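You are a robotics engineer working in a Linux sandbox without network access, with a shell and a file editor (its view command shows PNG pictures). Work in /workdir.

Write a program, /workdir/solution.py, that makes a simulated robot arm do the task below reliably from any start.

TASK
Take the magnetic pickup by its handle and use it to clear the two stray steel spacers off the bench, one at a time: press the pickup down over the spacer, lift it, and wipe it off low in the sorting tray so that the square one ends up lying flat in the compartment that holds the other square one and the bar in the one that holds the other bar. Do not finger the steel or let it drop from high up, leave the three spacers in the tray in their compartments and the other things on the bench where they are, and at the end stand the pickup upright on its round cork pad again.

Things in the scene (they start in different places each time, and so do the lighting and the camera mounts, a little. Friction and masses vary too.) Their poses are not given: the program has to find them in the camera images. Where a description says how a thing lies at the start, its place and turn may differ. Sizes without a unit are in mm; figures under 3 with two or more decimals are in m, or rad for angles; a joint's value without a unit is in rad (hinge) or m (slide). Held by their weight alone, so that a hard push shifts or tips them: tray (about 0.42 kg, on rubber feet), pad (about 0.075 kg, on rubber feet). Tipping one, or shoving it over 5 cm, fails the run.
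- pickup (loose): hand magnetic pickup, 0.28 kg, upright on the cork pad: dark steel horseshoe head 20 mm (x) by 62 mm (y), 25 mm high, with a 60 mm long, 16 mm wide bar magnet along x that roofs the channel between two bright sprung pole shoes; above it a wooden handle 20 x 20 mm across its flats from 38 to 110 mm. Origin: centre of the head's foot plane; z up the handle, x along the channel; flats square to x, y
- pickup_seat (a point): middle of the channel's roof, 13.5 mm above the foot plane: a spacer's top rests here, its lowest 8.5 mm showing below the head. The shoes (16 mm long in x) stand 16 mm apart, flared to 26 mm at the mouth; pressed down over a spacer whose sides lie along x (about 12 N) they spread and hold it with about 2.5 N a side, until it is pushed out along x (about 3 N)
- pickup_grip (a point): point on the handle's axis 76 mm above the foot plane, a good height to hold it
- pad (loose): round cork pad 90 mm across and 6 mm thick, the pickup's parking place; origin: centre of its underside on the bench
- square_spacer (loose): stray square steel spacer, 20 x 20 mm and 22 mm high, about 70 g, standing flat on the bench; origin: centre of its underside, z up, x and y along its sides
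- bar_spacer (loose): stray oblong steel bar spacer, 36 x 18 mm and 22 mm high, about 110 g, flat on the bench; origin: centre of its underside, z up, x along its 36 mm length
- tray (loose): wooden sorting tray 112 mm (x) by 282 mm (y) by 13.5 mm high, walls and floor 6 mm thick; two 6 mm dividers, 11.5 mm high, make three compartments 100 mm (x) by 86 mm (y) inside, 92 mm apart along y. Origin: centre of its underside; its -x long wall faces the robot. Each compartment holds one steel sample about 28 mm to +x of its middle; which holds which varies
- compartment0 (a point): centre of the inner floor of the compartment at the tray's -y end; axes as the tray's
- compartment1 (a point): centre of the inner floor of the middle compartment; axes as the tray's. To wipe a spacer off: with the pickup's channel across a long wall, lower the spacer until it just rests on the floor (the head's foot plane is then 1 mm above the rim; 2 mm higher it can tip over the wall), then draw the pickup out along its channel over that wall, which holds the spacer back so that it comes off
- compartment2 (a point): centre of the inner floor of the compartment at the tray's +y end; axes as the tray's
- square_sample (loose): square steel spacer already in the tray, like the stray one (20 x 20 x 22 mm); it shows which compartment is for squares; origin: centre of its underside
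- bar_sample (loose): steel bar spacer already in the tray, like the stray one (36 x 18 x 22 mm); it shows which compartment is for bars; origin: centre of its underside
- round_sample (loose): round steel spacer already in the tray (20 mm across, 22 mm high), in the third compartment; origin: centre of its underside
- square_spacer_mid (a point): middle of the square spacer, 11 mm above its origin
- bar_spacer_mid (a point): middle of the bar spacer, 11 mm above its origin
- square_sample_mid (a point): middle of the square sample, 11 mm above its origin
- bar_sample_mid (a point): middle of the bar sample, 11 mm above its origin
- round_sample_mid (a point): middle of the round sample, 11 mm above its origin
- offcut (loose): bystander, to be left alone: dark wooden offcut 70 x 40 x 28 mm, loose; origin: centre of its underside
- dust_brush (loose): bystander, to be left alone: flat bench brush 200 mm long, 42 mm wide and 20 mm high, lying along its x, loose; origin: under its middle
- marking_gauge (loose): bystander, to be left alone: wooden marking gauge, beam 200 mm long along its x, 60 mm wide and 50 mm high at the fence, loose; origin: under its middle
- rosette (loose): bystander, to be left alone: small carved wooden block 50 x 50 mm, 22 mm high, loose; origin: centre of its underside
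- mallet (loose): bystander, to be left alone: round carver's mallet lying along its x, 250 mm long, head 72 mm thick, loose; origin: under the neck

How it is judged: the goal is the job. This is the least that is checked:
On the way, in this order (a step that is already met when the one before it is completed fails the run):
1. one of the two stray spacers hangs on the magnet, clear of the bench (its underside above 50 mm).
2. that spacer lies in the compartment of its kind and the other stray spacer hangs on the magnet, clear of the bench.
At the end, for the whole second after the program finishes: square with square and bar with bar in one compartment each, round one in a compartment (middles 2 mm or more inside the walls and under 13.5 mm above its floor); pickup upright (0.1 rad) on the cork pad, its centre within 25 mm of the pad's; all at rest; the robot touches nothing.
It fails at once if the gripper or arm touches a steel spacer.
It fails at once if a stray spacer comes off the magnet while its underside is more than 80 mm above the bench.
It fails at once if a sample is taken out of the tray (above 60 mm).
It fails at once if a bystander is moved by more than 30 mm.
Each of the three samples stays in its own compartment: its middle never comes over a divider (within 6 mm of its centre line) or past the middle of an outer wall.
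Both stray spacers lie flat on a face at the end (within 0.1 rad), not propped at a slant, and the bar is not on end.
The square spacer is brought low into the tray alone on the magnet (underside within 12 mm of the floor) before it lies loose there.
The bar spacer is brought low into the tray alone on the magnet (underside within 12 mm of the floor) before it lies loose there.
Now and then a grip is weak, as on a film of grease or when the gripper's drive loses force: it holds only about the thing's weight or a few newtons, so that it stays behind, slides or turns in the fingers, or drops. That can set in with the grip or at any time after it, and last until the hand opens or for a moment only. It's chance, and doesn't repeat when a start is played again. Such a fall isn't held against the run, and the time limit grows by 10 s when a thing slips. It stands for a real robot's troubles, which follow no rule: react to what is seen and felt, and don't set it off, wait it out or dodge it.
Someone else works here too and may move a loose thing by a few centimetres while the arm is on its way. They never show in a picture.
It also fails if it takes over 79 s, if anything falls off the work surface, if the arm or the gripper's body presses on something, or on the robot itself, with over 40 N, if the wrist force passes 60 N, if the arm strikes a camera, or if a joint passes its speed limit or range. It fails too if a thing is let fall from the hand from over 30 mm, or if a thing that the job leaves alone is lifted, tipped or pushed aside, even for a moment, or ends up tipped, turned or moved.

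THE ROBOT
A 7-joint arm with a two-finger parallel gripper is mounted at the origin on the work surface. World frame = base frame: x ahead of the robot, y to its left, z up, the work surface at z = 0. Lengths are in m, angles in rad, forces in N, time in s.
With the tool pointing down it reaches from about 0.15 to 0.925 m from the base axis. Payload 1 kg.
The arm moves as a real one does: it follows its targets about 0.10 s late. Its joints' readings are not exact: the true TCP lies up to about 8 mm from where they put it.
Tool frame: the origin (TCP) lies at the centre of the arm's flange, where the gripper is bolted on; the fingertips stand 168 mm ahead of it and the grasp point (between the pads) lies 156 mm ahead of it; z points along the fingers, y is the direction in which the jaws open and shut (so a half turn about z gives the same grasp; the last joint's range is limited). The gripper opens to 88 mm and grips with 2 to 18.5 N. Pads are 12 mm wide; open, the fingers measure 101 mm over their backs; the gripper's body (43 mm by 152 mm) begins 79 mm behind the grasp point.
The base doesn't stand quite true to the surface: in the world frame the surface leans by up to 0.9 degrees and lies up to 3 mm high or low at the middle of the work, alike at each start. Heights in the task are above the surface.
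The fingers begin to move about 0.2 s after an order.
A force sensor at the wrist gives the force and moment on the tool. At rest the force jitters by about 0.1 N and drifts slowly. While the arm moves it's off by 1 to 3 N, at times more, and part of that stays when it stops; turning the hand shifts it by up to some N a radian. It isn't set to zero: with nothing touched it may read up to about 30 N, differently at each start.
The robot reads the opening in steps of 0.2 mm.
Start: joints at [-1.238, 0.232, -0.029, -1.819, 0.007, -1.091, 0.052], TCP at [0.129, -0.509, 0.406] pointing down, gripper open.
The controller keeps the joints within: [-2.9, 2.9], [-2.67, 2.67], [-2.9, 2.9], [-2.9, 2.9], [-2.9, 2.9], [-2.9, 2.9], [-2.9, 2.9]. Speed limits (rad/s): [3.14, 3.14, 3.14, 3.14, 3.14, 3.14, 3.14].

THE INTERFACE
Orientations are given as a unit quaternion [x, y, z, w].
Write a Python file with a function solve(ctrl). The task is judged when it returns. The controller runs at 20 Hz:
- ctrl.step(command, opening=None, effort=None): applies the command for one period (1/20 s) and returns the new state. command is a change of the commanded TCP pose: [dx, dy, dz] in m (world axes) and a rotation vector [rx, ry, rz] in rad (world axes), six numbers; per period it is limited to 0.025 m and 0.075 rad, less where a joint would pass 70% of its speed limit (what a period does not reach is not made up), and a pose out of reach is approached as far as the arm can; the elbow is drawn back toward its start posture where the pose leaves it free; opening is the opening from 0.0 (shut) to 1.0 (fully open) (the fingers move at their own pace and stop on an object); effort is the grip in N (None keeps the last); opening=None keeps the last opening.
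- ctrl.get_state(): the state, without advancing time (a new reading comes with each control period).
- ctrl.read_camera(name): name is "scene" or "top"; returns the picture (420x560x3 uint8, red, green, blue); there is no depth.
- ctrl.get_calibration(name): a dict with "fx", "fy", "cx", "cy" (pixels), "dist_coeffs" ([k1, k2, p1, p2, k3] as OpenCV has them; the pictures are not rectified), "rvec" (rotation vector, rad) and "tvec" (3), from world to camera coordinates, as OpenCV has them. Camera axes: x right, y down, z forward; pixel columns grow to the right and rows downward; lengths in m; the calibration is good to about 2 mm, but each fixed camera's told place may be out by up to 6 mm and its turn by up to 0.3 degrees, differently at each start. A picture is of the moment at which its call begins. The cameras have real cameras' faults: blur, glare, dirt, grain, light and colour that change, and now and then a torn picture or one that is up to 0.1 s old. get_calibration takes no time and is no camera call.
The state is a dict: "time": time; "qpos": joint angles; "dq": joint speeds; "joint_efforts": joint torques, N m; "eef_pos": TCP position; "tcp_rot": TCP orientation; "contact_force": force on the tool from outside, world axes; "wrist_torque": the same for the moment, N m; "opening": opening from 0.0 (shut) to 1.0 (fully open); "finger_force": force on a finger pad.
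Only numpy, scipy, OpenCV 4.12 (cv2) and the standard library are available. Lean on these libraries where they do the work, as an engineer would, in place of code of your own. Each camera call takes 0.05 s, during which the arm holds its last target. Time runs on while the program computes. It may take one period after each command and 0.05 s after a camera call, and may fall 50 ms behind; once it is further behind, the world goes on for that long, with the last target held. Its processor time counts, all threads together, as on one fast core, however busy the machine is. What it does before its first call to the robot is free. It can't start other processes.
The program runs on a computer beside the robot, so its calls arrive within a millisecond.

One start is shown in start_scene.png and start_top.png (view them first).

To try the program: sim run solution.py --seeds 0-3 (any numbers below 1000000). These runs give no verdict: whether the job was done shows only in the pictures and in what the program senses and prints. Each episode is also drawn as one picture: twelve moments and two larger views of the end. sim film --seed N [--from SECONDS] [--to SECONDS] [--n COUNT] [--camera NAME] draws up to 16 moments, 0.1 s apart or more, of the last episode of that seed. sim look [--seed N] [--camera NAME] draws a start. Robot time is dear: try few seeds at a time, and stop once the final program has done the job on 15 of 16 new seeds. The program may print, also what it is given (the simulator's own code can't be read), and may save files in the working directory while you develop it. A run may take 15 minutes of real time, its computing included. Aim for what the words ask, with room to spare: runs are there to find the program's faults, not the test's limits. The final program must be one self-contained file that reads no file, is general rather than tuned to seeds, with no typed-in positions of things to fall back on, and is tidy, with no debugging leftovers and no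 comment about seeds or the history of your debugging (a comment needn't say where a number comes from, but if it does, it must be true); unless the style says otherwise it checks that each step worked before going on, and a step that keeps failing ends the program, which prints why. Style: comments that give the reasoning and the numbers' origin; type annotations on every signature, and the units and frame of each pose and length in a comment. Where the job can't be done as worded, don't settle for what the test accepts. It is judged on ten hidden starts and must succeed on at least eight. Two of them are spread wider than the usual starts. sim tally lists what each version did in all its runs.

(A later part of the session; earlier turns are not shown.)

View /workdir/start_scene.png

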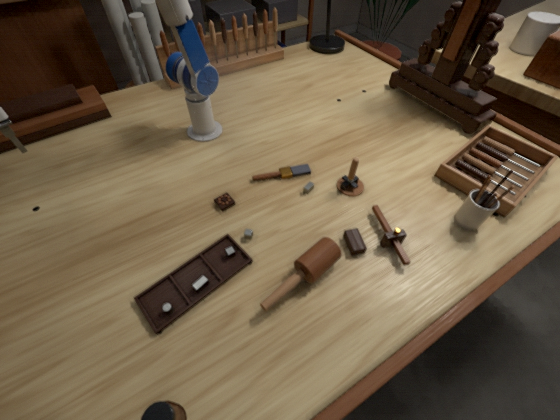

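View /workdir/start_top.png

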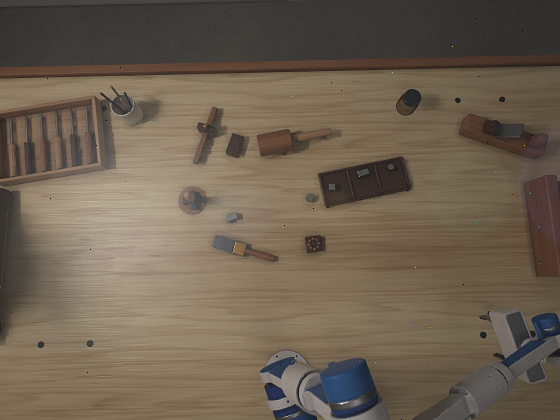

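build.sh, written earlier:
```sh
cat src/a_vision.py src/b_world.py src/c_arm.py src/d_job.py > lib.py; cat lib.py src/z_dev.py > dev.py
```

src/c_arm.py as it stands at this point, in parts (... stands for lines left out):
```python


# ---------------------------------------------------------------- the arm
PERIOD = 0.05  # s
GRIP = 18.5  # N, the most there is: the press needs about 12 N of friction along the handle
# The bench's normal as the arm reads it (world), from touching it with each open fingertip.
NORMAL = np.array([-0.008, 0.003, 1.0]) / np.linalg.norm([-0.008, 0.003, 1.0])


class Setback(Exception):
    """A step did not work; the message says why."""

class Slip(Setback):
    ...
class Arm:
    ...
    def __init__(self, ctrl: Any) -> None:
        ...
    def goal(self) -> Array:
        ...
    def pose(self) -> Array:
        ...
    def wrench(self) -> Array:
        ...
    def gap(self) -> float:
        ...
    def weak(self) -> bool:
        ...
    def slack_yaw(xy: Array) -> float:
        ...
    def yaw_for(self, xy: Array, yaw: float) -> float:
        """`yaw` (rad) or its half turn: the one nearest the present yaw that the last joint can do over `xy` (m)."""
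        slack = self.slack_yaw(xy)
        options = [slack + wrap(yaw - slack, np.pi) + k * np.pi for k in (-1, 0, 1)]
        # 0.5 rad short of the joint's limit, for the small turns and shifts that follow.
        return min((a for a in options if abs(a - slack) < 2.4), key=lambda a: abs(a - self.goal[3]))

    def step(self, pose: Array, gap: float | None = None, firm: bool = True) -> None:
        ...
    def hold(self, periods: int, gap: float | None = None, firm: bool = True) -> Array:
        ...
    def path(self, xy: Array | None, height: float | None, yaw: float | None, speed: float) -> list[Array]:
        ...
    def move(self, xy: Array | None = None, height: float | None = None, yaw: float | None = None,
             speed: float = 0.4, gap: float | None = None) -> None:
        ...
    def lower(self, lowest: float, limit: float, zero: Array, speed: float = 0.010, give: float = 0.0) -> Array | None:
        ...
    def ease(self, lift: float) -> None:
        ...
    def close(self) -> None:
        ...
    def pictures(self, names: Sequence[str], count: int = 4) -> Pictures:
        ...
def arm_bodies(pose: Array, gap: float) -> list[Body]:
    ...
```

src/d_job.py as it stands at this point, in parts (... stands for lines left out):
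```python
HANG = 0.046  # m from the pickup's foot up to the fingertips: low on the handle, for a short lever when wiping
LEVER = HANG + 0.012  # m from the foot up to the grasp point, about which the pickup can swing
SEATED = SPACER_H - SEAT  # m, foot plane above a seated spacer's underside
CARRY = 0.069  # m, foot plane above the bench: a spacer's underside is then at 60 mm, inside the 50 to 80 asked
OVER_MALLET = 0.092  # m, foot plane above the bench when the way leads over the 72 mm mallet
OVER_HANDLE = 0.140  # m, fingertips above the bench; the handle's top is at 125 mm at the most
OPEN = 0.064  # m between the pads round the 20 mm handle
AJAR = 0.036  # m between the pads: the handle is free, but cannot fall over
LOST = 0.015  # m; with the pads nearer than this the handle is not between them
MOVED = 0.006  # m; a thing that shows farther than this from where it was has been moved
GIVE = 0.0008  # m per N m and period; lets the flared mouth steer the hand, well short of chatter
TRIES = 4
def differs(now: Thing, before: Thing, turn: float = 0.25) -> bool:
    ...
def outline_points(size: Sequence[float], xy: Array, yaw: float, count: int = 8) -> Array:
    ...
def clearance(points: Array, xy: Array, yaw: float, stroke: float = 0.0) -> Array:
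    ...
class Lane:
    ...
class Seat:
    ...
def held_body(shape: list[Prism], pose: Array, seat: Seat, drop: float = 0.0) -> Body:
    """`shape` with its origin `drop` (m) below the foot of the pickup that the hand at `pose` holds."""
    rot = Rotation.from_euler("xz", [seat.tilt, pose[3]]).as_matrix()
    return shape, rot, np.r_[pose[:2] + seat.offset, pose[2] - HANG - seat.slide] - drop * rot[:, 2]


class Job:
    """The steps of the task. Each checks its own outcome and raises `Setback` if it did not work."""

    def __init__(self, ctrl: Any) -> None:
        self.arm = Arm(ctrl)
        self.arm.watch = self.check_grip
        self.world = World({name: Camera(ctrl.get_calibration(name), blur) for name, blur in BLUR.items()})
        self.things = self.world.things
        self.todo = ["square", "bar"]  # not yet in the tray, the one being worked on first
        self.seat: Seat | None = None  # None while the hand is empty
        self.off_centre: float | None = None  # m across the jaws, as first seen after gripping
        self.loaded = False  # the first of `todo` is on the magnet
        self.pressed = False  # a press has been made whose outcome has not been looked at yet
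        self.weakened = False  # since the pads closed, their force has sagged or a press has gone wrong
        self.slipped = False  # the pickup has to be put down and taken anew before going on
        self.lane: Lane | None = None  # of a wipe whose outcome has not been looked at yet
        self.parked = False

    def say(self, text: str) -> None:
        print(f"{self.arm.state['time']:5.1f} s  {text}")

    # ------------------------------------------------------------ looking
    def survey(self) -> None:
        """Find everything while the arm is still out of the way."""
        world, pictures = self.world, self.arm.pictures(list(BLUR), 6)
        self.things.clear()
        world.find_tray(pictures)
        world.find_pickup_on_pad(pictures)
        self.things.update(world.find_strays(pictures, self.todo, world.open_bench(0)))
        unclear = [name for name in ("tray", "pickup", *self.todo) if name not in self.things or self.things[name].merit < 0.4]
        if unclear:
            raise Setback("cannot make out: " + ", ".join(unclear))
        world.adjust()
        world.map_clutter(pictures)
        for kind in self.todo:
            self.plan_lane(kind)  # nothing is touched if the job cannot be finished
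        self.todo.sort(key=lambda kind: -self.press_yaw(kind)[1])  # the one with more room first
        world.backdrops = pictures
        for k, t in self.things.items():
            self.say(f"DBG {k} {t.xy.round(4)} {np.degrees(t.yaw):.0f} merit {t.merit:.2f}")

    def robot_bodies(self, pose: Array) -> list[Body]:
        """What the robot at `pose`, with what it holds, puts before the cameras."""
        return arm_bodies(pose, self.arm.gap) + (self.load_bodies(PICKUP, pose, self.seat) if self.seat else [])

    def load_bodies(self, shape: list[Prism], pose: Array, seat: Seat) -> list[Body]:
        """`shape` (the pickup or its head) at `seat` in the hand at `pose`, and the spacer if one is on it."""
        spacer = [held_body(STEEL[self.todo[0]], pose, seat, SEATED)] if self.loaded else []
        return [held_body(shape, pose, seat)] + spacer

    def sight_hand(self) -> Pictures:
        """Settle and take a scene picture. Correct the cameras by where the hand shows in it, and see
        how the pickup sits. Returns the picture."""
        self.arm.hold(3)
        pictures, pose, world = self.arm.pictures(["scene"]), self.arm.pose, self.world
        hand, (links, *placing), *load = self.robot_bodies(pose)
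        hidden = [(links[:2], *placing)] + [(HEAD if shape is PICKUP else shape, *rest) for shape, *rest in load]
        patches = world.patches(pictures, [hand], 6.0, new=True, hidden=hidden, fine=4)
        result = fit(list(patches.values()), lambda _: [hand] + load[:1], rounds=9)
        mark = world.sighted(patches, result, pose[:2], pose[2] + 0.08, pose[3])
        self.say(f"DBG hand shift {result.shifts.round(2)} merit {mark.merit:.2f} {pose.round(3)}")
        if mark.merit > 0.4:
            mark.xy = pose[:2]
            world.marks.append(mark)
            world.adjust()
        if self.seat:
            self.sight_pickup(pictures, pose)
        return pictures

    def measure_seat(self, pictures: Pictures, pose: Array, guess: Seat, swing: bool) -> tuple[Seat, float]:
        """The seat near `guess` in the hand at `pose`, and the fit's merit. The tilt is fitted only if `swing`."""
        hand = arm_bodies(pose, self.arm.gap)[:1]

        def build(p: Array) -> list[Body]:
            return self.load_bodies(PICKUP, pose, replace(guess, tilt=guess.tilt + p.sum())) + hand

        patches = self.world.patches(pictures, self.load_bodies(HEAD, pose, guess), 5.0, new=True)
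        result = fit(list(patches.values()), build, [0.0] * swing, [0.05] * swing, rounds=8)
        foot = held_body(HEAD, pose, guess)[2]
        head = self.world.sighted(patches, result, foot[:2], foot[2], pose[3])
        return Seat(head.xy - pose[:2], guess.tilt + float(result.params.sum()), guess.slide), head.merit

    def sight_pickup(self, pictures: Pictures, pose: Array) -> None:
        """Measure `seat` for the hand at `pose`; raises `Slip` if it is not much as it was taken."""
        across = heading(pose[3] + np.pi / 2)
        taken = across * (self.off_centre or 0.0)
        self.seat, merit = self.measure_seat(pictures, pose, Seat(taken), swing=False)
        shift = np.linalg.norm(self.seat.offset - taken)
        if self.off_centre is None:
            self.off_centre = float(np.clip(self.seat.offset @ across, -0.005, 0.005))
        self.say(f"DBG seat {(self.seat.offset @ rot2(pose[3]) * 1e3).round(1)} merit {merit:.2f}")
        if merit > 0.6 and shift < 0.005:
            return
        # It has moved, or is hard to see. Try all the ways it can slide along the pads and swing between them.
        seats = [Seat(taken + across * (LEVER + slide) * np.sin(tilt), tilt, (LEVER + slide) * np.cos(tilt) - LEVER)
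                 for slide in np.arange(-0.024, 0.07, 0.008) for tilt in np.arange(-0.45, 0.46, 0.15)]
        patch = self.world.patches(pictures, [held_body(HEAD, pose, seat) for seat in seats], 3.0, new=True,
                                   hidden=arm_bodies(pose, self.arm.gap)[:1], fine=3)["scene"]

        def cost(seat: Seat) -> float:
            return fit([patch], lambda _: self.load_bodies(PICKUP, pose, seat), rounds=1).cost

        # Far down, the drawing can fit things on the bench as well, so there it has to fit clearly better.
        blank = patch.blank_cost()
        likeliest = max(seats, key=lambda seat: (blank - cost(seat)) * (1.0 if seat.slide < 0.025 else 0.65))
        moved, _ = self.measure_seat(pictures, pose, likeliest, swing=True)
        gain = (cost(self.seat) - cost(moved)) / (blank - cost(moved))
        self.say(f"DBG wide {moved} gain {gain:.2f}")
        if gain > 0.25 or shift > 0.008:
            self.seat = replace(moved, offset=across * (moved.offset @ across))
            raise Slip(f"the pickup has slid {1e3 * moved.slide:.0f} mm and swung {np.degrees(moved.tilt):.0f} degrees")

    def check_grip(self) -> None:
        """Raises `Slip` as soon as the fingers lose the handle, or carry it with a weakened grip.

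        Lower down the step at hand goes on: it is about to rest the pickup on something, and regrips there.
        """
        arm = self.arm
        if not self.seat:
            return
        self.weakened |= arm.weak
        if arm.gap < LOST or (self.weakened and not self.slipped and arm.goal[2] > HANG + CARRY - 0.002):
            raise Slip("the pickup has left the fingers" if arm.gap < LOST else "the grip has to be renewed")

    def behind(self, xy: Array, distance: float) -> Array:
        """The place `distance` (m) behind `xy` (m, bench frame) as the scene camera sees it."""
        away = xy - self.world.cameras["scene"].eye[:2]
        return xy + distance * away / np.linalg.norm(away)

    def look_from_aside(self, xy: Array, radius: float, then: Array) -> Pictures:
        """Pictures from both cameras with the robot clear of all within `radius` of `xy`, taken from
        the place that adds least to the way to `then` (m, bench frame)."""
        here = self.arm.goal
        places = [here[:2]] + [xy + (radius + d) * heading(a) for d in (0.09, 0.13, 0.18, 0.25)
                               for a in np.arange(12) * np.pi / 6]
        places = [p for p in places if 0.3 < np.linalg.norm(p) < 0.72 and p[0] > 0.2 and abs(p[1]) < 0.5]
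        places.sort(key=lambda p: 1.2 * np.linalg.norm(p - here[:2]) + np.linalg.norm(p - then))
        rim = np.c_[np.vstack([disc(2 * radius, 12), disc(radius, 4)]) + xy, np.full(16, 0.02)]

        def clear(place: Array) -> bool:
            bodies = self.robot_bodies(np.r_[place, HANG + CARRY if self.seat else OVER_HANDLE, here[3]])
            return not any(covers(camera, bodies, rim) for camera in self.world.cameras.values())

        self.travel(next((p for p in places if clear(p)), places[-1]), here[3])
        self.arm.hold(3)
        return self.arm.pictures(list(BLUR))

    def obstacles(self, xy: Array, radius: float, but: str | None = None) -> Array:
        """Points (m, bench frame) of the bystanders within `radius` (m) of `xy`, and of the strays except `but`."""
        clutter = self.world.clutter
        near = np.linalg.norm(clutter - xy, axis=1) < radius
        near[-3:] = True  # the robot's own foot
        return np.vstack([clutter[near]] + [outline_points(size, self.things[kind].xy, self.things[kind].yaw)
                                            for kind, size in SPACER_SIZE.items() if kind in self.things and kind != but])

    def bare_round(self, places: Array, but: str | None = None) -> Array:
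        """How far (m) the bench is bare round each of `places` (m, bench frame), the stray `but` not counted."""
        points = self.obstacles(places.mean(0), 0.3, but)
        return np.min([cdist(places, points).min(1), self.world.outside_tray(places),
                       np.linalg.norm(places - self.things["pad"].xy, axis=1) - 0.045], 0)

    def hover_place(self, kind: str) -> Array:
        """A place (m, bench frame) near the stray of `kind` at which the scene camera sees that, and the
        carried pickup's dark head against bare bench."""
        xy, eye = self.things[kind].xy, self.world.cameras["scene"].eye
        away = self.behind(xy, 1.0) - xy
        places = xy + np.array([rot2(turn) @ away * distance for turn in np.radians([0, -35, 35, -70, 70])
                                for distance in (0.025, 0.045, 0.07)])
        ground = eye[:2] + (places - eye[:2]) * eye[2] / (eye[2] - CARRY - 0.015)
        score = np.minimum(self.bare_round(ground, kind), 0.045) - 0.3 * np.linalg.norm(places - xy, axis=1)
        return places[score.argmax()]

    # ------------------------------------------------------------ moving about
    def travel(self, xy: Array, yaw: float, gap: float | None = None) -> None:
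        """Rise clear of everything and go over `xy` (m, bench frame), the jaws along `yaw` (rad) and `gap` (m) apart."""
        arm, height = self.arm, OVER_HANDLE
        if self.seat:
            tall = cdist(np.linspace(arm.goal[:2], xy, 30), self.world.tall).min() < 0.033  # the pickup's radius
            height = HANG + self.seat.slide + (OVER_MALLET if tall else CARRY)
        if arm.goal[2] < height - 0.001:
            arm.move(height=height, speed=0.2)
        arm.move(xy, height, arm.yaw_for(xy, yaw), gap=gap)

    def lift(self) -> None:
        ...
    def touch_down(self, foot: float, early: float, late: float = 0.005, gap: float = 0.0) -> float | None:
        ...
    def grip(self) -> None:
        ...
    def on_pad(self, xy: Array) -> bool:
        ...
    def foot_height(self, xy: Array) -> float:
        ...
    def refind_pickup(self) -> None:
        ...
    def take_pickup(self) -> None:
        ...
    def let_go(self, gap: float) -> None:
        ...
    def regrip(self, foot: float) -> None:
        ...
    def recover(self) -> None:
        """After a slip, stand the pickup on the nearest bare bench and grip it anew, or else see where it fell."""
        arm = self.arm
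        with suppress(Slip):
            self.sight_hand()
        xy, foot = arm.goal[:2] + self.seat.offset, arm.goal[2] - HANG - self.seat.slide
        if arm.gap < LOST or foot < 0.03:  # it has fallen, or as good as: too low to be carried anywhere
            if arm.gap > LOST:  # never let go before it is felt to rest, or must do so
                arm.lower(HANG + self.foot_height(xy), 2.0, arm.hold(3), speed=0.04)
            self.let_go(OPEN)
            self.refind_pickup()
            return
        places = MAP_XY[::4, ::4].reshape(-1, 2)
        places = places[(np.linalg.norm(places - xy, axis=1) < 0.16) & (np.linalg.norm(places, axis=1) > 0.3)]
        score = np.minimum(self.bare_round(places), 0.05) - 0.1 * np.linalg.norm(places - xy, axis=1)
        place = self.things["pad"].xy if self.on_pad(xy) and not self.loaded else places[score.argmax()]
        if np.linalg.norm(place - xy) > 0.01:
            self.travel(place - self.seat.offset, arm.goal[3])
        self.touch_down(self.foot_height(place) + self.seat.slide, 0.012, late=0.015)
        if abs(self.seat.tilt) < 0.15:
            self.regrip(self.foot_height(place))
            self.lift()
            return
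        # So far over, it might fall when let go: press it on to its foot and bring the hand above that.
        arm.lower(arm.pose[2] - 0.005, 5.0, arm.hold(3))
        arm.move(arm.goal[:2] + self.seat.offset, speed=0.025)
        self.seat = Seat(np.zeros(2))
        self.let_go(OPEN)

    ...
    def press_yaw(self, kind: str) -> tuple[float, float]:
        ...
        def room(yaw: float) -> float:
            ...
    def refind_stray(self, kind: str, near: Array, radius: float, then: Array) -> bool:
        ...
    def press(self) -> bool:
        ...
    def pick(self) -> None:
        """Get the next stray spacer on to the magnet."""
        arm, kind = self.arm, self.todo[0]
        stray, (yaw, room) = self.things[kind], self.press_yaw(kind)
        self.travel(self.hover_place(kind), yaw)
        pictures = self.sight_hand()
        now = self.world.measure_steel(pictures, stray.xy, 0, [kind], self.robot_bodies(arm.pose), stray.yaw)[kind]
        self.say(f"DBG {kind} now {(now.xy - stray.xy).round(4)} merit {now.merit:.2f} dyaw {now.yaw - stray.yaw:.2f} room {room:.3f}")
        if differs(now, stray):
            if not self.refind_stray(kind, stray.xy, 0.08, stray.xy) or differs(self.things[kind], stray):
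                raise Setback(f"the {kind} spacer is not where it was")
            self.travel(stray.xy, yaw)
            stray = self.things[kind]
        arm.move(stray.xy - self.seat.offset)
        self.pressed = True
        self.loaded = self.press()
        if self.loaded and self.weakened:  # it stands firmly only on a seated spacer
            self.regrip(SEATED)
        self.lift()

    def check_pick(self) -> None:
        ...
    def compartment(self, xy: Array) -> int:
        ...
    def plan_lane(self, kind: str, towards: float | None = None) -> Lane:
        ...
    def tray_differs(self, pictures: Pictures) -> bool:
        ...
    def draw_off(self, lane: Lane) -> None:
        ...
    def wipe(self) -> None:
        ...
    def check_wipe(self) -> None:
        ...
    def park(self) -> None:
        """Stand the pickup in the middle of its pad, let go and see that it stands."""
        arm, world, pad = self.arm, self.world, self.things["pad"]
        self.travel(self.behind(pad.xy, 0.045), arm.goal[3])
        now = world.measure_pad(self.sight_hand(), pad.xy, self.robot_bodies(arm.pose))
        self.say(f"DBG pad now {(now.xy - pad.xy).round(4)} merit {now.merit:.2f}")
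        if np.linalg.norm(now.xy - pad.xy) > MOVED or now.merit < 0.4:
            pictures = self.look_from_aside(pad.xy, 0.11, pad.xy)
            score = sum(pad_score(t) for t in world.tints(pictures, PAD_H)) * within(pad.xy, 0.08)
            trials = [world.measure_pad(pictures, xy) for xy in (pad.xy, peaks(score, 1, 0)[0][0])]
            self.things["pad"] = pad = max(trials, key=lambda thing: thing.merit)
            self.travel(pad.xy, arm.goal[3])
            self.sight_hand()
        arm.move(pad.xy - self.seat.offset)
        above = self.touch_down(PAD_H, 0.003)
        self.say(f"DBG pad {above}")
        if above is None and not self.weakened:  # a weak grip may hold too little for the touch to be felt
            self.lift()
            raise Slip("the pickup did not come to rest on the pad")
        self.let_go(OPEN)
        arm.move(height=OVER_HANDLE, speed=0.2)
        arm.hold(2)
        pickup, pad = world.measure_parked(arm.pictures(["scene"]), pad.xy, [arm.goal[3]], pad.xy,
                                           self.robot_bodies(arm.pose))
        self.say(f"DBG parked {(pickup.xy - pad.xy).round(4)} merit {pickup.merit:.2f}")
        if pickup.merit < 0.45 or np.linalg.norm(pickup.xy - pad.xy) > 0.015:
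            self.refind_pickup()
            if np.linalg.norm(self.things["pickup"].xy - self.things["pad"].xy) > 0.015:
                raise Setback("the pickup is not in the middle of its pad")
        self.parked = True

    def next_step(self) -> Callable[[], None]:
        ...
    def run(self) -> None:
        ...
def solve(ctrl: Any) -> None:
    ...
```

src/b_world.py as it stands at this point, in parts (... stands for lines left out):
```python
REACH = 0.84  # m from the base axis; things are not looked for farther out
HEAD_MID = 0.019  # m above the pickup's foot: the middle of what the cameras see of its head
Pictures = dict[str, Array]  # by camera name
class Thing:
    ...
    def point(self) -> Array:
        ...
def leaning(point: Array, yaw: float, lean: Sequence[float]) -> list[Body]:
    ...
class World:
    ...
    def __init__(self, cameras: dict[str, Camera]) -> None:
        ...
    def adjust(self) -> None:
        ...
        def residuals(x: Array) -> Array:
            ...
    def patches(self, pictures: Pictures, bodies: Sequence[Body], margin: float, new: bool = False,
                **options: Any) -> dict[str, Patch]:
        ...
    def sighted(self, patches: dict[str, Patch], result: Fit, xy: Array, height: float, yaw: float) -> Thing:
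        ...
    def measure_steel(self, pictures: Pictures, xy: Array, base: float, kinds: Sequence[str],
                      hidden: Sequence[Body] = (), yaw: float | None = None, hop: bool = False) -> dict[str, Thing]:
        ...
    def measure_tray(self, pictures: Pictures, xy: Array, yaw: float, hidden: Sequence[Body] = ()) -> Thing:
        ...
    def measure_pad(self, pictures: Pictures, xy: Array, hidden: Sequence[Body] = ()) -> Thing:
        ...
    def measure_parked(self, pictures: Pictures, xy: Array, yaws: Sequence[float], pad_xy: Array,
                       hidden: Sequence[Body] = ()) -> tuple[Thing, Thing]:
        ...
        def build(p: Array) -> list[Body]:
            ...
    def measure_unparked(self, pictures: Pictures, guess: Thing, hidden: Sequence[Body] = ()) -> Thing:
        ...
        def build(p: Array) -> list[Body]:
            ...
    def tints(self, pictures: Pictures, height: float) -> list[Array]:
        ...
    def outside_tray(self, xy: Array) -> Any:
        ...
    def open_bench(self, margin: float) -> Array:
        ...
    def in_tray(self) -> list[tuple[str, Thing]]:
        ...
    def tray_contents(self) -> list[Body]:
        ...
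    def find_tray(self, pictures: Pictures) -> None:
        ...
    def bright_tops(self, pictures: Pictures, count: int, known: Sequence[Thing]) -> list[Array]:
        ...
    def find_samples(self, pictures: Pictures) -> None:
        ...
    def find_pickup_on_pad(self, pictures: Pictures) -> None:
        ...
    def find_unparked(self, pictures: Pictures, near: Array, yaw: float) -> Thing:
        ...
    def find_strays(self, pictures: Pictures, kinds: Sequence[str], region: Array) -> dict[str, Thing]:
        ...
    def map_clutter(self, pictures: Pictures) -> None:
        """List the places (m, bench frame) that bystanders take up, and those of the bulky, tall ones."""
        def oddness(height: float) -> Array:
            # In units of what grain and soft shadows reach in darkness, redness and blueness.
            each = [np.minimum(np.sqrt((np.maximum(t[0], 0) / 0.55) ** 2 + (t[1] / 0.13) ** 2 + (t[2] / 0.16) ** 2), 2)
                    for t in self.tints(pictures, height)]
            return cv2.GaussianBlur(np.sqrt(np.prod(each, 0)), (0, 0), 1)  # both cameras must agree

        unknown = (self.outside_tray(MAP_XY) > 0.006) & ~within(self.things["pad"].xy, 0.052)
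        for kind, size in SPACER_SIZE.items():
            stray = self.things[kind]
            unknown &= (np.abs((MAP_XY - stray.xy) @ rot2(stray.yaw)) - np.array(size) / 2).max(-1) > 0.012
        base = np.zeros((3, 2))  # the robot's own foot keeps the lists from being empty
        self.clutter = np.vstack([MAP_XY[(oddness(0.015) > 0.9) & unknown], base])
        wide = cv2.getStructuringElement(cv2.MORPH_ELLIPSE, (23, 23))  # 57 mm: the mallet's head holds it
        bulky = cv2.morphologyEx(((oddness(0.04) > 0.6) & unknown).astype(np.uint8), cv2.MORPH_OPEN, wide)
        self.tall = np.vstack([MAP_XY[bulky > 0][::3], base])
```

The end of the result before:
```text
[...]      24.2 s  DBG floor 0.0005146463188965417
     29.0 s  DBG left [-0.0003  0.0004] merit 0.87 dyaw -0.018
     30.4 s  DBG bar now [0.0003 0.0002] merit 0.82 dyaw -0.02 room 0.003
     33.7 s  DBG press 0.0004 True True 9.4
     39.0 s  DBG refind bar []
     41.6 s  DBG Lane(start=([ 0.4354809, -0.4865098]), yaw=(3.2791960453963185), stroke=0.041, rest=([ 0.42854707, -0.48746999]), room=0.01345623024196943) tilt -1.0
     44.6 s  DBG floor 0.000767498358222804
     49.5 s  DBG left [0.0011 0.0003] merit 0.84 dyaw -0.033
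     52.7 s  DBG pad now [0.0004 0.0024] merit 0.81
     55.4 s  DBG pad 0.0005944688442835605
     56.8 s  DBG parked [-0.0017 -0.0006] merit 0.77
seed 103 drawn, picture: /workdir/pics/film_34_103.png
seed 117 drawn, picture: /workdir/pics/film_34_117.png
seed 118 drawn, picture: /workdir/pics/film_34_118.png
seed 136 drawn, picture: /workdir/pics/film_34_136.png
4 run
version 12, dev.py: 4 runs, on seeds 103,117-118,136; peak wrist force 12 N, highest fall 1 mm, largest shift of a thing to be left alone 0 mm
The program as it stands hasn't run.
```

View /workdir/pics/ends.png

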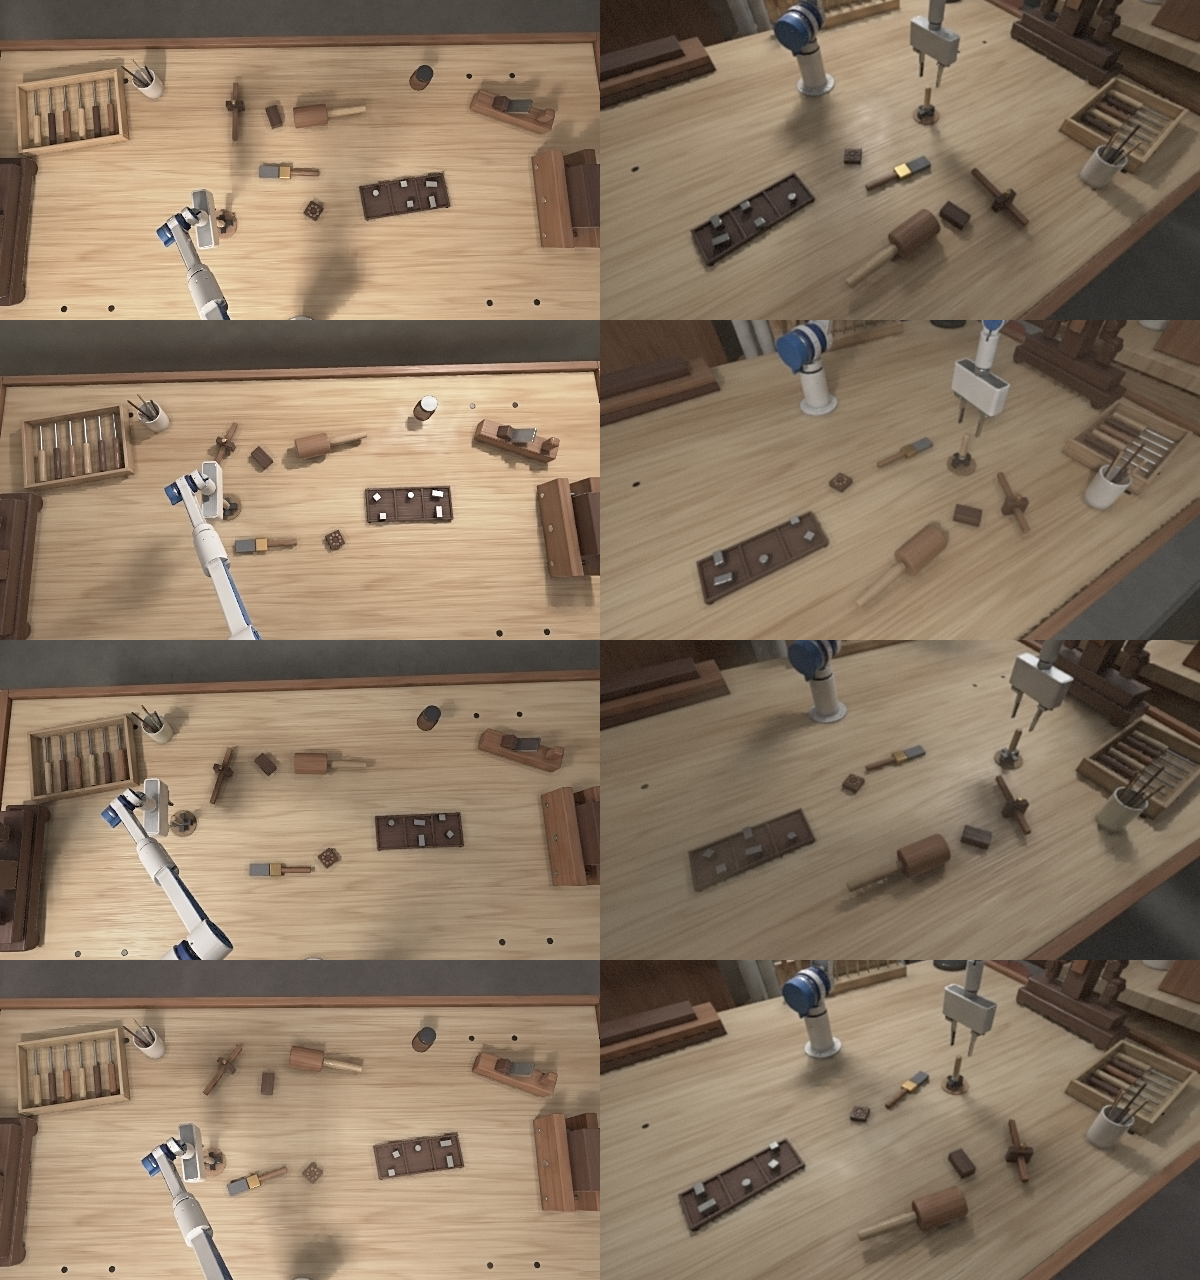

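```bash
cd /workdir; python3 - <<'E'
def rep(a,b):
    global s
    assert s.count(a)==1,a
    s=s.replace(a,b)
p='/workdir/src/c_arm.py';s=open(p).read()
rep('''        # 0.5 rad short of the joint's limit, for the small turns and shifts that follow.
        return min((a for a in options if abs(a - slack) < 2.4), key=lambda a: abs(a - self.goal[3]))
''','''        return min((a for a in options if abs(a - slack) < WRIST + 1e-6), key=lambda a: abs(a - self.goal[3]))

    def easy_yaw(self, xy: Array) -> float:
        """The yaw (rad, world) nearest the present one that the last joint can do over `xy` (m, bench frame)."""
        slack = self.slack_yaw(xy)
        return float(np.clip(self.goal[3], slack - WRIST, slack + WRIST))
''')
rep('''# The bench's normal''','''WRIST = 2.4  # rad; 0.5 short of the last joint's limit, for the small turns and shifts that follow a move
# The bench's normal''')
open(p,'w').write(s)
p='/workdir/src/d_job.py';s=open(p).read()
rep('''            bodies = self.robot_bodies(np.r_[place, HANG + CARRY if self.seat else OVER_HANDLE, here[3]])
''','''            height = HANG + CARRY if self.seat else OVER_HANDLE
            bodies = self.robot_bodies(np.r_[place, height, self.arm.easy_yaw(place)])
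''')
rep('''        self.travel(next((p for p in places if clear(p)), places[-1]), here[3])
''','''        self.travel(next((p for p in places if clear(p)), places[-1]))
''')
rep('''    def travel(self, xy: Array, yaw: float, gap: float | None = None) -> None:
        """Rise clear of everything and go over `xy` (m, bench frame), the jaws along `yaw` (rad) and `gap` (m) apart."""''','''    def travel(self, xy: Array, yaw: float | None = None, gap: float | None = None) -> None:
        """Rise clear of everything and go over `xy` (m, bench frame); if they are given, with the jaws
        along `yaw` (rad, world) and `gap` (m) apart."""''')
rep('arm.move(xy, height, arm.yaw_for(xy, yaw), gap=gap)','arm.move(xy, height, arm.easy_yaw(xy) if yaw is None else arm.yaw_for(xy, yaw), gap=gap)')
rep('self.travel(place - self.seat.offset, arm.goal[3])','self.travel(place - self.seat.offset)')
rep('self.travel(self.behind(pad.xy, 0.045), arm.goal[3])','self.travel(self.behind(pad.xy, 0.045))')
rep('self.travel(pad.xy, arm.goal[3])','self.travel(pad.xy)')
rep('''        if differs(now, stray):
''','''        # Stricter than elsewhere: the mouth leaves 3 mm, and the drawing can cling to a moved spacer's shadow.
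        if differs(now, stray) or now.merit < 0.55 or np.linalg.norm(now.xy - stray.xy) > 0.003:
''')
rep('''            self.travel(stray.xy, yaw)
            stray = self.things[kind]
''','''            stray = self.things[kind]
            self.travel(self.hover_place(kind), self.press_yaw(kind)[0])
            self.sight_hand()
''')
open(p,'w').write(s)
E
cat > src/0_head.py <<'E'
"""Sort two stray steel spacers into a tray with a hand magnetic pickup.

Seeing: the things are a few pixels across, so each is measured by drawing its known shape into the
pictures and moving the drawing until it fits. The cameras and the arm each err by millimetres, while
the pickup's mouth leaves 3 mm. So before each contact the scene camera is shown the hand, the pickup
in it and the target together, and the cameras are corrected to agree with what the arm reads.

Doing: take the pickup; for each spacer press, check, wipe, check; park. Contacts are felt with the
wrist sensor. A step that fails is repeated, after a new grip if the old one is in doubt.

Units are m, rad, N and s unless a comment says otherwise. The "bench frame" has the world's x and y as
the arm reads them, and the height above the bench top. Yaws are about the world's z, from its x.
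"""
E
cat > final.sh <<'E'
cat src/0_head.py src/a_vision.py src/b_world.py src/c_arm.py src/d_job.py | grep -v -E 'DBG|self\.dbg_' > solution.py
E
sh final.sh; sh build.sh; python3 -m pyflakes solution.py 2>&1 | head; awk 'length>120{print NR": "length}' solution.py; sed -n '/^# -* the job/,$p' solution.py | head -420
```

```text
solution.py:1047:4: expected an indented block after 'for' statement on line 1045
    def robot_bodies(self, pose: Array) -> list[Body]:
   ^
649: 121
704: 121
721: 122
1036: 127
1157: 122
1333: 121
1444: 130
1514: 126
# ---------------------------------------------------------------- the job
HANG = 0.046  # m from the pickup's foot up to the fingertips: low on the handle, for a short lever when wiping
LEVER = HANG + 0.012  # m from the foot up to the grasp point, about which the pickup can swing
SEATED = SPACER_H - SEAT  # m, foot plane above a seated spacer's underside
CARRY = 0.069  # m, foot plane above the bench: a spacer's underside is then at 60 mm, inside the 50 to 80 asked
OVER_MALLET = 0.092  # m, foot plane above the bench when the way leads over the 72 mm mallet
OVER_HANDLE = 0.140  # m, fingertips above the bench; the handle's top is at 125 mm at the most
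OPEN = 0.064  # m between the pads round the 20 mm handle
AJAR = 0.036  # m between the pads: the handle is free, but cannot fall over
LOST = 0.015  # m; with the pads nearer than this the handle is not between them
MOVED = 0.006  # m; a thing that shows farther than this from where it was has been moved
GIVE = 0.0008  # m per N m and period; lets the flared mouth steer the hand, well short of chatter
TRIES = 4


def differs(now: Thing, before: Thing, turn: float = 0.25) -> bool:
    """Whether a new sighting fails to confirm an old one; it may be turned by `turn` (rad)."""
    return (now.merit < 0.4 or np.linalg.norm(now.xy - before.xy) > MOVED
            or abs(wrap(now.yaw - before.yaw, np.pi / 2)) > turn)


def outline_points(size: Sequence[float], xy: Array, yaw: float, count: int = 8) -> Array:
    """`count` points (m) a side on the outline of a rectangle of `size` (m) at `xy`, turned by `yaw` (rad)."""
    corners = box(*size)
    share = np.linspace(0, 1, count, endpoint=False)[:, None, None]
    return (corners + share * (np.roll(corners, 1, 0) - corners)).reshape(-1, 2) @ rot2(yaw).T + xy


def clearance(points: Array, xy: Array, yaw: float, stroke: float = 0.0) -> Array:
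    """Distance (m, negative inside) of `points` from the ground that the pickup's cross covers
    when it stands at `xy` with its channel at `yaw` (rad) and is then drawn `stroke` (m) along it."""
    local = np.abs((points - xy) @ rot2(yaw) - [stroke / 2, 0])
    gaps = [local - [half_x + stroke / 2, half_y] for half_x, half_y in ((0.010, 0.031), (0.030, 0.008))]
    return np.min([np.linalg.norm(np.maximum(g, 0), axis=-1) + np.minimum(g.max(-1), 0) for g in gaps], 0)


@dataclass
class Lane:
    """Where a spacer is put down and wiped off."""

    start: Array  # m, bench frame: where the spacer is lowered
    yaw: float  # rad, world: the direction in which the pickup is drawn
    stroke: float  # m
    rest: Array  # m, bench frame: where the spacer ends up
    room: float  # m, to the nearest spacer in the tray


@dataclass
class Seat:
    """How the pickup sits in the fingers."""

    offset: Array  # m, bench axes: its foot, from under the fingertips
    tilt: float = 0.0  # rad, about the direction of the jaws' travel
    slide: float = 0.0  # m that it hangs lower than it was taken


def held_body(shape: list[Prism], pose: Array, seat: Seat, drop: float = 0.0) -> Body:
    """`shape` with its origin `drop` (m) below the foot of the pickup that the hand at `pose` holds."""
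    rot = Rotation.from_euler("xz", [seat.tilt, pose[3]]).as_matrix()
    return shape, rot, np.r_[pose[:2] + seat.offset, pose[2] - HANG - seat.slide] - drop * rot[:, 2]


class Job:
    """The steps of the task. Each checks its own outcome and raises `Setback` if it did not work."""

    def __init__(self, ctrl: Any) -> None:
        self.arm = Arm(ctrl)
        self.arm.watch = self.check_grip
        self.world = World({name: Camera(ctrl.get_calibration(name), blur) for name, blur in BLUR.items()})
        self.things = self.world.things
        self.todo = ["square", "bar"]  # not yet in the tray, the one being worked on first
        self.seat: Seat | None = None  # None while the hand is empty
        self.off_centre: float | None = None  # m across the jaws, as first seen after gripping
        self.loaded = False  # the first of `todo` is on the magnet
        self.pressed = False  # a press has been made whose outcome has not been looked at yet
        self.weakened = False  # since the pads closed, their force has sagged or a press has gone wrong
        self.slipped = False  # the pickup has to be put down and taken anew before going on
        self.lane: Lane | None = None  # of a wipe whose outcome has not been looked at yet
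        self.parked = False

    def say(self, text: str) -> None:
        print(f"{self.arm.state['time']:5.1f} s  {text}")

    # ------------------------------------------------------------ looking
    def survey(self) -> None:
        """Find everything while the arm is still out of the way."""
        world, pictures = self.world, self.arm.pictures(list(BLUR), 6)
        self.things.clear()
        world.find_tray(pictures)
        world.find_pickup_on_pad(pictures)
        self.things.update(world.find_strays(pictures, self.todo, world.open_bench(0)))
        unclear = [name for name in ("tray", "pickup", *self.todo) if name not in self.things or self.things[name].merit < 0.4]
        if unclear:
            raise Setback("cannot make out: " + ", ".join(unclear))
        world.adjust()
        world.map_clutter(pictures)
        for kind in self.todo:
            self.plan_lane(kind)  # nothing is touched if the job cannot be finished
        self.todo.sort(key=lambda kind: -self.press_yaw(kind)[1])  # the one with more room first
        world.backdrops = pictures
        for k, t in self.things.items():

    def robot_bodies(self, pose: Array) -> list[Body]:
        """What the robot at `pose`, with what it holds, puts before the cameras."""
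        return arm_bodies(pose, self.arm.gap) + (self.load_bodies(PICKUP, pose, self.seat) if self.seat else [])

    def load_bodies(self, shape: list[Prism], pose: Array, seat: Seat) -> list[Body]:
        """`shape` (the pickup or its head) at `seat` in the hand at `pose`, and the spacer if one is on it."""
        spacer = [held_body(STEEL[self.todo[0]], pose, seat, SEATED)] if self.loaded else []
        return [held_body(shape, pose, seat)] + spacer

    def sight_hand(self) -> Pictures:
        """Settle and take a scene picture. Correct the cameras by where the hand shows in it, and see
        how the pickup sits. Returns the picture."""
        self.arm.hold(3)
        pictures, pose, world = self.arm.pictures(["scene"]), self.arm.pose, self.world
        hand, (links, *placing), *load = self.robot_bodies(pose)
        hidden = [(links[:2], *placing)] + [(HEAD if shape is PICKUP else shape, *rest) for shape, *rest in load]
        patches = world.patches(pictures, [hand], 6.0, new=True, hidden=hidden, fine=4)
        result = fit(list(patches.values()), lambda _: [hand] + load[:1], rounds=9)
        mark = world.sighted(patches, result, pose[:2], pose[2] + 0.08, pose[3])
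        if mark.merit > 0.4:
            mark.xy = pose[:2]
            world.marks.append(mark)
            world.adjust()
        if self.seat:
            self.sight_pickup(pictures, pose)
        return pictures

    def measure_seat(self, pictures: Pictures, pose: Array, guess: Seat, swing: bool) -> tuple[Seat, float]:
        """The seat near `guess` in the hand at `pose`, and the fit's merit. The tilt is fitted only if `swing`."""
        hand = arm_bodies(pose, self.arm.gap)[:1]

        def build(p: Array) -> list[Body]:
            return self.load_bodies(PICKUP, pose, replace(guess, tilt=guess.tilt + p.sum())) + hand

        patches = self.world.patches(pictures, self.load_bodies(HEAD, pose, guess), 5.0, new=True)
        result = fit(list(patches.values()), build, [0.0] * swing, [0.05] * swing, rounds=8)
        foot = held_body(HEAD, pose, guess)[2]
        head = self.world.sighted(patches, result, foot[:2], foot[2], pose[3])
        return Seat(head.xy - pose[:2], guess.tilt + float(result.params.sum()), guess.slide), head.merit

    def sight_pickup(self, pictures: Pictures, pose: Array) -> None:
        """Measure `seat` for the hand at `pose`; raises `Slip` if it is not much as it was taken."""
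        across = heading(pose[3] + np.pi / 2)
        taken = across * (self.off_centre or 0.0)
        self.seat, merit = self.measure_seat(pictures, pose, Seat(taken), swing=False)
        shift = np.linalg.norm(self.seat.offset - taken)
        if self.off_centre is None:
            self.off_centre = float(np.clip(self.seat.offset @ across, -0.005, 0.005))
        if merit > 0.6 and shift < 0.005:
            return
        # It has moved, or is hard to see. Try all the ways it can slide along the pads and swing between them.
        seats = [Seat(taken + across * (LEVER + slide) * np.sin(tilt), tilt, (LEVER + slide) * np.cos(tilt) - LEVER)
                 for slide in np.arange(-0.024, 0.07, 0.008) for tilt in np.arange(-0.45, 0.46, 0.15)]
        patch = self.world.patches(pictures, [held_body(HEAD, pose, seat) for seat in seats], 3.0, new=True,
                                   hidden=arm_bodies(pose, self.arm.gap)[:1], fine=3)["scene"]

        def cost(seat: Seat) -> float:
            return fit([patch], lambda _: self.load_bodies(PICKUP, pose, seat), rounds=1).cost

        # Far down, the drawing can fit things on the bench as well, so there it has to fit clearly better.
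        blank = patch.blank_cost()
        likeliest = max(seats, key=lambda seat: (blank - cost(seat)) * (1.0 if seat.slide < 0.025 else 0.65))
        moved, _ = self.measure_seat(pictures, pose, likeliest, swing=True)
        gain = (cost(self.seat) - cost(moved)) / (blank - cost(moved))
        if gain > 0.25 or shift > 0.008:
            self.seat = replace(moved, offset=across * (moved.offset @ across))
            raise Slip(f"the pickup has slid {1e3 * moved.slide:.0f} mm and swung {np.degrees(moved.tilt):.0f} degrees")

    def check_grip(self) -> None:
        """Raises `Slip` as soon as the fingers lose the handle, or carry it with a weakened grip.

        Lower down the step at hand goes on: it is about to rest the pickup on something, and regrips there.
        """
        arm = self.arm
        if not self.seat:
            return
        self.weakened |= arm.weak
        if arm.gap < LOST or (self.weakened and not self.slipped and arm.goal[2] > HANG + CARRY - 0.002):
            raise Slip("the pickup has left the fingers" if arm.gap < LOST else "the grip has to be renewed")

    def behind(self, xy: Array, distance: float) -> Array:
        """The place `distance` (m) behind `xy` (m, bench frame) as the scene camera sees it."""
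        away = xy - self.world.cameras["scene"].eye[:2]
        return xy + distance * away / np.linalg.norm(away)

    def look_from_aside(self, xy: Array, radius: float, then: Array) -> Pictures:
        """Pictures from both cameras with the robot clear of all within `radius` of `xy`, taken from
        the place that adds least to the way to `then` (m, bench frame)."""
        here = self.arm.goal
        places = [here[:2]] + [xy + (radius + d) * heading(a) for d in (0.09, 0.13, 0.18, 0.25)
                               for a in np.arange(12) * np.pi / 6]
        places = [p for p in places if 0.3 < np.linalg.norm(p) < 0.72 and p[0] > 0.2 and abs(p[1]) < 0.5]
        places.sort(key=lambda p: 1.2 * np.linalg.norm(p - here[:2]) + np.linalg.norm(p - then))
        rim = np.c_[np.vstack([disc(2 * radius, 12), disc(radius, 4)]) + xy, np.full(16, 0.02)]

        def clear(place: Array) -> bool:
            height = HANG + CARRY if self.seat else OVER_HANDLE
            bodies = self.robot_bodies(np.r_[place, height, self.arm.easy_yaw(place)])
            return not any(covers(camera, bodies, rim) for camera in self.world.cameras.values())

        self.travel(next((p for p in places if clear(p)), places[-1]))
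        self.arm.hold(3)
        return self.arm.pictures(list(BLUR))

    def obstacles(self, xy: Array, radius: float, but: str | None = None) -> Array:
        """Points (m, bench frame) of the bystanders within `radius` (m) of `xy`, and of the strays except `but`."""
        clutter = self.world.clutter
        near = np.linalg.norm(clutter - xy, axis=1) < radius
        near[-3:] = True  # the robot's own foot
        return np.vstack([clutter[near]] + [outline_points(size, self.things[kind].xy, self.things[kind].yaw)
                                            for kind, size in SPACER_SIZE.items() if kind in self.things and kind != but])

    def bare_round(self, places: Array, but: str | None = None) -> Array:
        """How far (m) the bench is bare round each of `places` (m, bench frame), the stray `but` not counted."""
        points = self.obstacles(places.mean(0), 0.3, but)
        return np.min([cdist(places, points).min(1), self.world.outside_tray(places),
                       np.linalg.norm(places - self.things["pad"].xy, axis=1) - 0.045], 0)

    def hover_place(self, kind: str) -> Array:
        """A place (m, bench frame) near the stray of `kind` at which the scene camera sees that, and the
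        carried pickup's dark head against bare bench."""
        xy, eye = self.things[kind].xy, self.world.cameras["scene"].eye
        away = self.behind(xy, 1.0) - xy
        places = xy + np.array([rot2(turn) @ away * distance for turn in np.radians([0, -35, 35, -70, 70])
                                for distance in (0.025, 0.045, 0.07)])
        ground = eye[:2] + (places - eye[:2]) * eye[2] / (eye[2] - CARRY - 0.015)
        score = np.minimum(self.bare_round(ground, kind), 0.045) - 0.3 * np.linalg.norm(places - xy, axis=1)
        return places[score.argmax()]

    # ------------------------------------------------------------ moving about
    def travel(self, xy: Array, yaw: float | None = None, gap: float | None = None) -> None:
        """Rise clear of everything and go over `xy` (m, bench frame); if they are given, with the jaws
        along `yaw` (rad, world) and `gap` (m) apart."""
        arm, height = self.arm, OVER_HANDLE
        if self.seat:
            tall = cdist(np.linspace(arm.goal[:2], xy, 30), self.world.tall).min() < 0.033  # the pickup's radius
            height = HANG + self.seat.slide + (OVER_MALLET if tall else CARRY)
        if arm.goal[2] < height - 0.001:
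            arm.move(height=height, speed=0.2)
        arm.move(xy, height, arm.easy_yaw(xy) if yaw is None else arm.yaw_for(xy, yaw), gap=gap)

    def lift(self) -> None:
        """Lift the pickup straight up and see that it has come along, before it is moved over anything."""
        self.arm.move(height=HANG + CARRY, speed=0.15)
        self.sight_hand()

    def touch_down(self, foot: float, early: float, late: float = 0.005, gap: float = 0.0) -> float | None:
        """Lower the pickup until it rests, and leave it `gap` above that. Its foot is expected at height
        `foot`, or up to `early` above or `late` below (all m).

        Returns how much higher than that (m) it came to rest, or None if it met nothing.
        """
        arm, expected = self.arm, HANG + foot
        arm.move(height=expected + early + 0.003, speed=0.12)
        if arm.lower(expected - late, 2.0, arm.hold(5)) is None:
            return None
        above = arm.pose[2] - expected
        arm.ease(gap)
        return above

    # ------------------------------------------------------------ taking the pickup
    def grip(self) -> None:
        """Close on the flats of the handle that stands between the pads."""
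        arm, yaw = self.arm, self.arm.goal[3]
        for turn in (0.2, -0.2, 0.0):
            arm.close()
            gap, force, weak = arm.gap, arm.state["finger_force"], arm.weak
            if gap < 0.0206:
                break
            # The pads square the handle up only by a few degrees; beyond that they lock on its corners.
            arm.hold(5, AJAR)
            arm.move(yaw=yaw + turn)
        if not 0.018 < gap < 0.0206 or weak:
            arm.hold(8, OPEN)
            raise Setback(f"no good grip on the handle's flats: {gap * 1e3:.0f} mm, {force:.0f} N")
        self.seat, self.off_centre, self.weakened = Seat(np.zeros(2)), None, False
        del self.things["pickup"]

    def on_pad(self, xy: Array) -> bool:
        """Whether the pickup's foot at `xy` (m, bench frame) is on the pad."""
        return bool(np.linalg.norm(xy - self.things["pad"].xy) < 0.03)

    def foot_height(self, xy: Array) -> float:
        """Height (m) of the foot of the pickup when it stands at `xy` (m, bench frame), on its spacer if loaded."""
        ground = PAD_H if self.on_pad(xy) else FLOOR if self.world.outside_tray(xy) < 0 else 0.0
        return ground + SEATED * self.loaded

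    def refind_pickup(self) -> None:
        """Look for the standing pickup with both cameras, round where it was last known to be."""
        world, old, pad = self.world, self.things["pickup"], self.things["pad"]
        pictures = self.look_from_aside(old.xy, 0.09, old.xy)
        if self.on_pad(old.xy):
            world.find_pickup_on_pad(pictures)
            if self.things["pickup"].merit > 0.4:
                return
            self.things.update(pickup=old, pad=pad)
        found = world.find_unparked(pictures, old.xy, old.yaw)
        if found.merit < 0.3:
            raise Setback("the pickup is not to be seen standing")
        level = self.foot_height(found.xy) + HEAD_MID
        if abs(found.height - level) < 0.004:  # it stands flat, and so its height is better known than seen
            found = replace(found, height=level)
        self.things["pickup"] = found
        world.adjust()

    def take_pickup(self) -> None:
        """Take the standing pickup low on its handle, the jaws along its channel.

        That way round the drag of wiping bears on the pads' faces and cannot swing it.
        """
        arm, world, pickup = self.arm, self.world, self.things["pickup"]
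        self.travel(pickup.xy, pickup.yaw, OPEN)
        pictures, robot = self.sight_hand(), self.robot_bodies(arm.pose)
        if self.on_pad(pickup.xy):
            now = world.measure_parked(pictures, pickup.xy, [pickup.yaw], self.things["pad"].xy, robot)[0]
        else:
            now = world.measure_unparked(pictures, pickup, robot)
        if differs(now, pickup):
            self.refind_pickup()
            if np.linalg.norm(self.things["pickup"].xy - pickup.xy) > MOVED:
                raise Setback("the pickup is not where it was")
            pickup = self.things["pickup"]
            self.travel(pickup.xy, pickup.yaw, OPEN)
        arm.move(pickup.xy + np.tan(pickup.lean) * (LEVER - HEAD_MID))
        zero = arm.hold(2)
        for pose in arm.path(None, pickup.height - HEAD_MID + HANG, None, 0.15):
            arm.step(pose)
            if arm.wrench[2] - zero[2] > 6.0:
                self.refind_pickup()
                raise Setback("a finger met something on the way down")
        arm.hold(1)
        self.grip()
        self.lift()
        if abs(pickup.lean @ heading(pickup.yaw + np.pi / 2)) > 0.1:  # the pads right only a lean along their travel
            raise Slip("the pickup was leaning and is held askew")

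    def let_go(self, gap: float) -> None:
        """Open the jaws to `gap` (m) round the resting pickup, and note where it stands."""
        arm, across = self.arm, heading(self.arm.goal[3] + np.pi / 2)
        xy = arm.goal[:2] + across * (self.seat.offset @ across)
        self.things["pickup"] = Thing(xy, self.foot_height(xy) + HEAD_MID, arm.goal[3], {}, 1.0)
        self.seat, self.slipped = None, False
        arm.hold(8, gap, firm=False)

    def regrip(self, foot: float) -> None:
        """Let the pickup, which rests with its foot at height `foot` (m), stand up by itself, take it
        anew and raise it a hair."""
        self.let_go(AJAR)
        self.things["pickup"].height = foot + HEAD_MID
        self.arm.move(self.things["pickup"].xy, HANG + foot, speed=0.1)
        self.grip()
        self.arm.move(height=self.arm.pose[2] + 0.0005)

    def recover(self) -> None:
        """After a slip, stand the pickup on the nearest bare bench and grip it anew, or else see where it fell."""
        arm = self.arm
        with suppress(Slip):
            self.sight_hand()
        xy, foot = arm.goal[:2] + self.seat.offset, arm.goal[2] - HANG - self.seat.slide
        if arm.gap < LOST or foot < 0.03:  # it has fallen, or as good as: too low to be carried anywhere
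            if arm.gap > LOST:  # never let go before it is felt to rest, or must do so
                arm.lower(HANG + self.foot_height(xy), 2.0, arm.hold(3), speed=0.04)
            self.let_go(OPEN)
            self.refind_pickup()
            return
        places = MAP_XY[::4, ::4].reshape(-1, 2)
        places = places[(np.linalg.norm(places - xy, axis=1) < 0.16) & (np.linalg.norm(places, axis=1) > 0.3)]
        score = np.minimum(self.bare_round(places), 0.05) - 0.1 * np.linalg.norm(places - xy, axis=1)
        place = self.things["pad"].xy if self.on_pad(xy) and not self.loaded else places[score.argmax()]
        if np.linalg.norm(place - xy) > 0.01:
            self.travel(place - self.seat.offset)
        self.touch_down(self.foot_height(place) + self.seat.slide, 0.012, late=0.015)
        if abs(self.seat.tilt) < 0.15:
            self.regrip(self.foot_height(place))
            self.lift()
            return
        # So far over, it might fall when let go: press it on to its foot and bring the hand above that.
        arm.lower(arm.pose[2] - 0.005, 5.0, arm.hold(3))
        arm.move(arm.goal[:2] + self.seat.offset, speed=0.025)
        self.seat = Seat(np.zeros(2))
        self.let_go(OPEN)

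    # ------------------------------------------------------------ pressing it over a spacer
    def press_yaw(self, kind: str) -> tuple[float, float]:
        """The channel's direction (rad) for pressing on the stray of `kind`, and the room (m) that leaves."""
        stray, tray = self.things[kind], self.things["tray"]
        points = np.vstack([self.obstacles(stray.xy, 0.06, kind), outline_points((0.112, 0.282), tray.xy, tray.yaw, 60)])
        view = self.behind(stray.xy, 1.0) - stray.xy

        def room(yaw: float) -> float:
            return min(0.012, float(np.sort(clearance(points, stray.xy, yaw))[2]))  # two stray cells don't count

        # With room to spare, lay the channel along the scene camera's view: that camera measures
        # best across its view, and across the channel the mouth leaves only 3 mm.
        options = [stray.yaw, stray.yaw + np.pi / 2] if kind == "square" else [stray.yaw]
        yaw = max(options, key=lambda a: room(a) + 0.003 * abs(heading(a) @ view))
        return yaw, room(yaw)

    def refind_stray(self, kind: str, near: Array, radius: float, then: Array) -> bool:
        """Look with both cameras, on the way to `then`, whether the spacer of `kind` stands on the bench
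        within `radius` of `near` (m, bench frame), and if so note where."""
        found = self.world.find_strays(self.look_from_aside(near, radius, then), [kind], within(near, radius))
        if kind not in found or found[kind].merit < 0.5:
            return False
        self.things.update(found)
        self.world.adjust()
        return True

    def press(self) -> bool:
        """Press down over the spacer under the pickup. Returns whether it felt like seating it."""
        arm, across = self.arm, heading(self.arm.goal[3] + np.pi / 2)
        top, seated = HANG + SPACER_H, HANG + SEATED
        arm.move(height=top + 0.003, speed=0.12)
        for _ in range(3):
            # Into the flared mouth with little force: 8 N on one shoe alone swings the handle in the pads.
            zero = arm.hold(5)
            load = arm.lower(top - 0.004, 3.0, zero, give=GIVE)
            if self.weakened:
```

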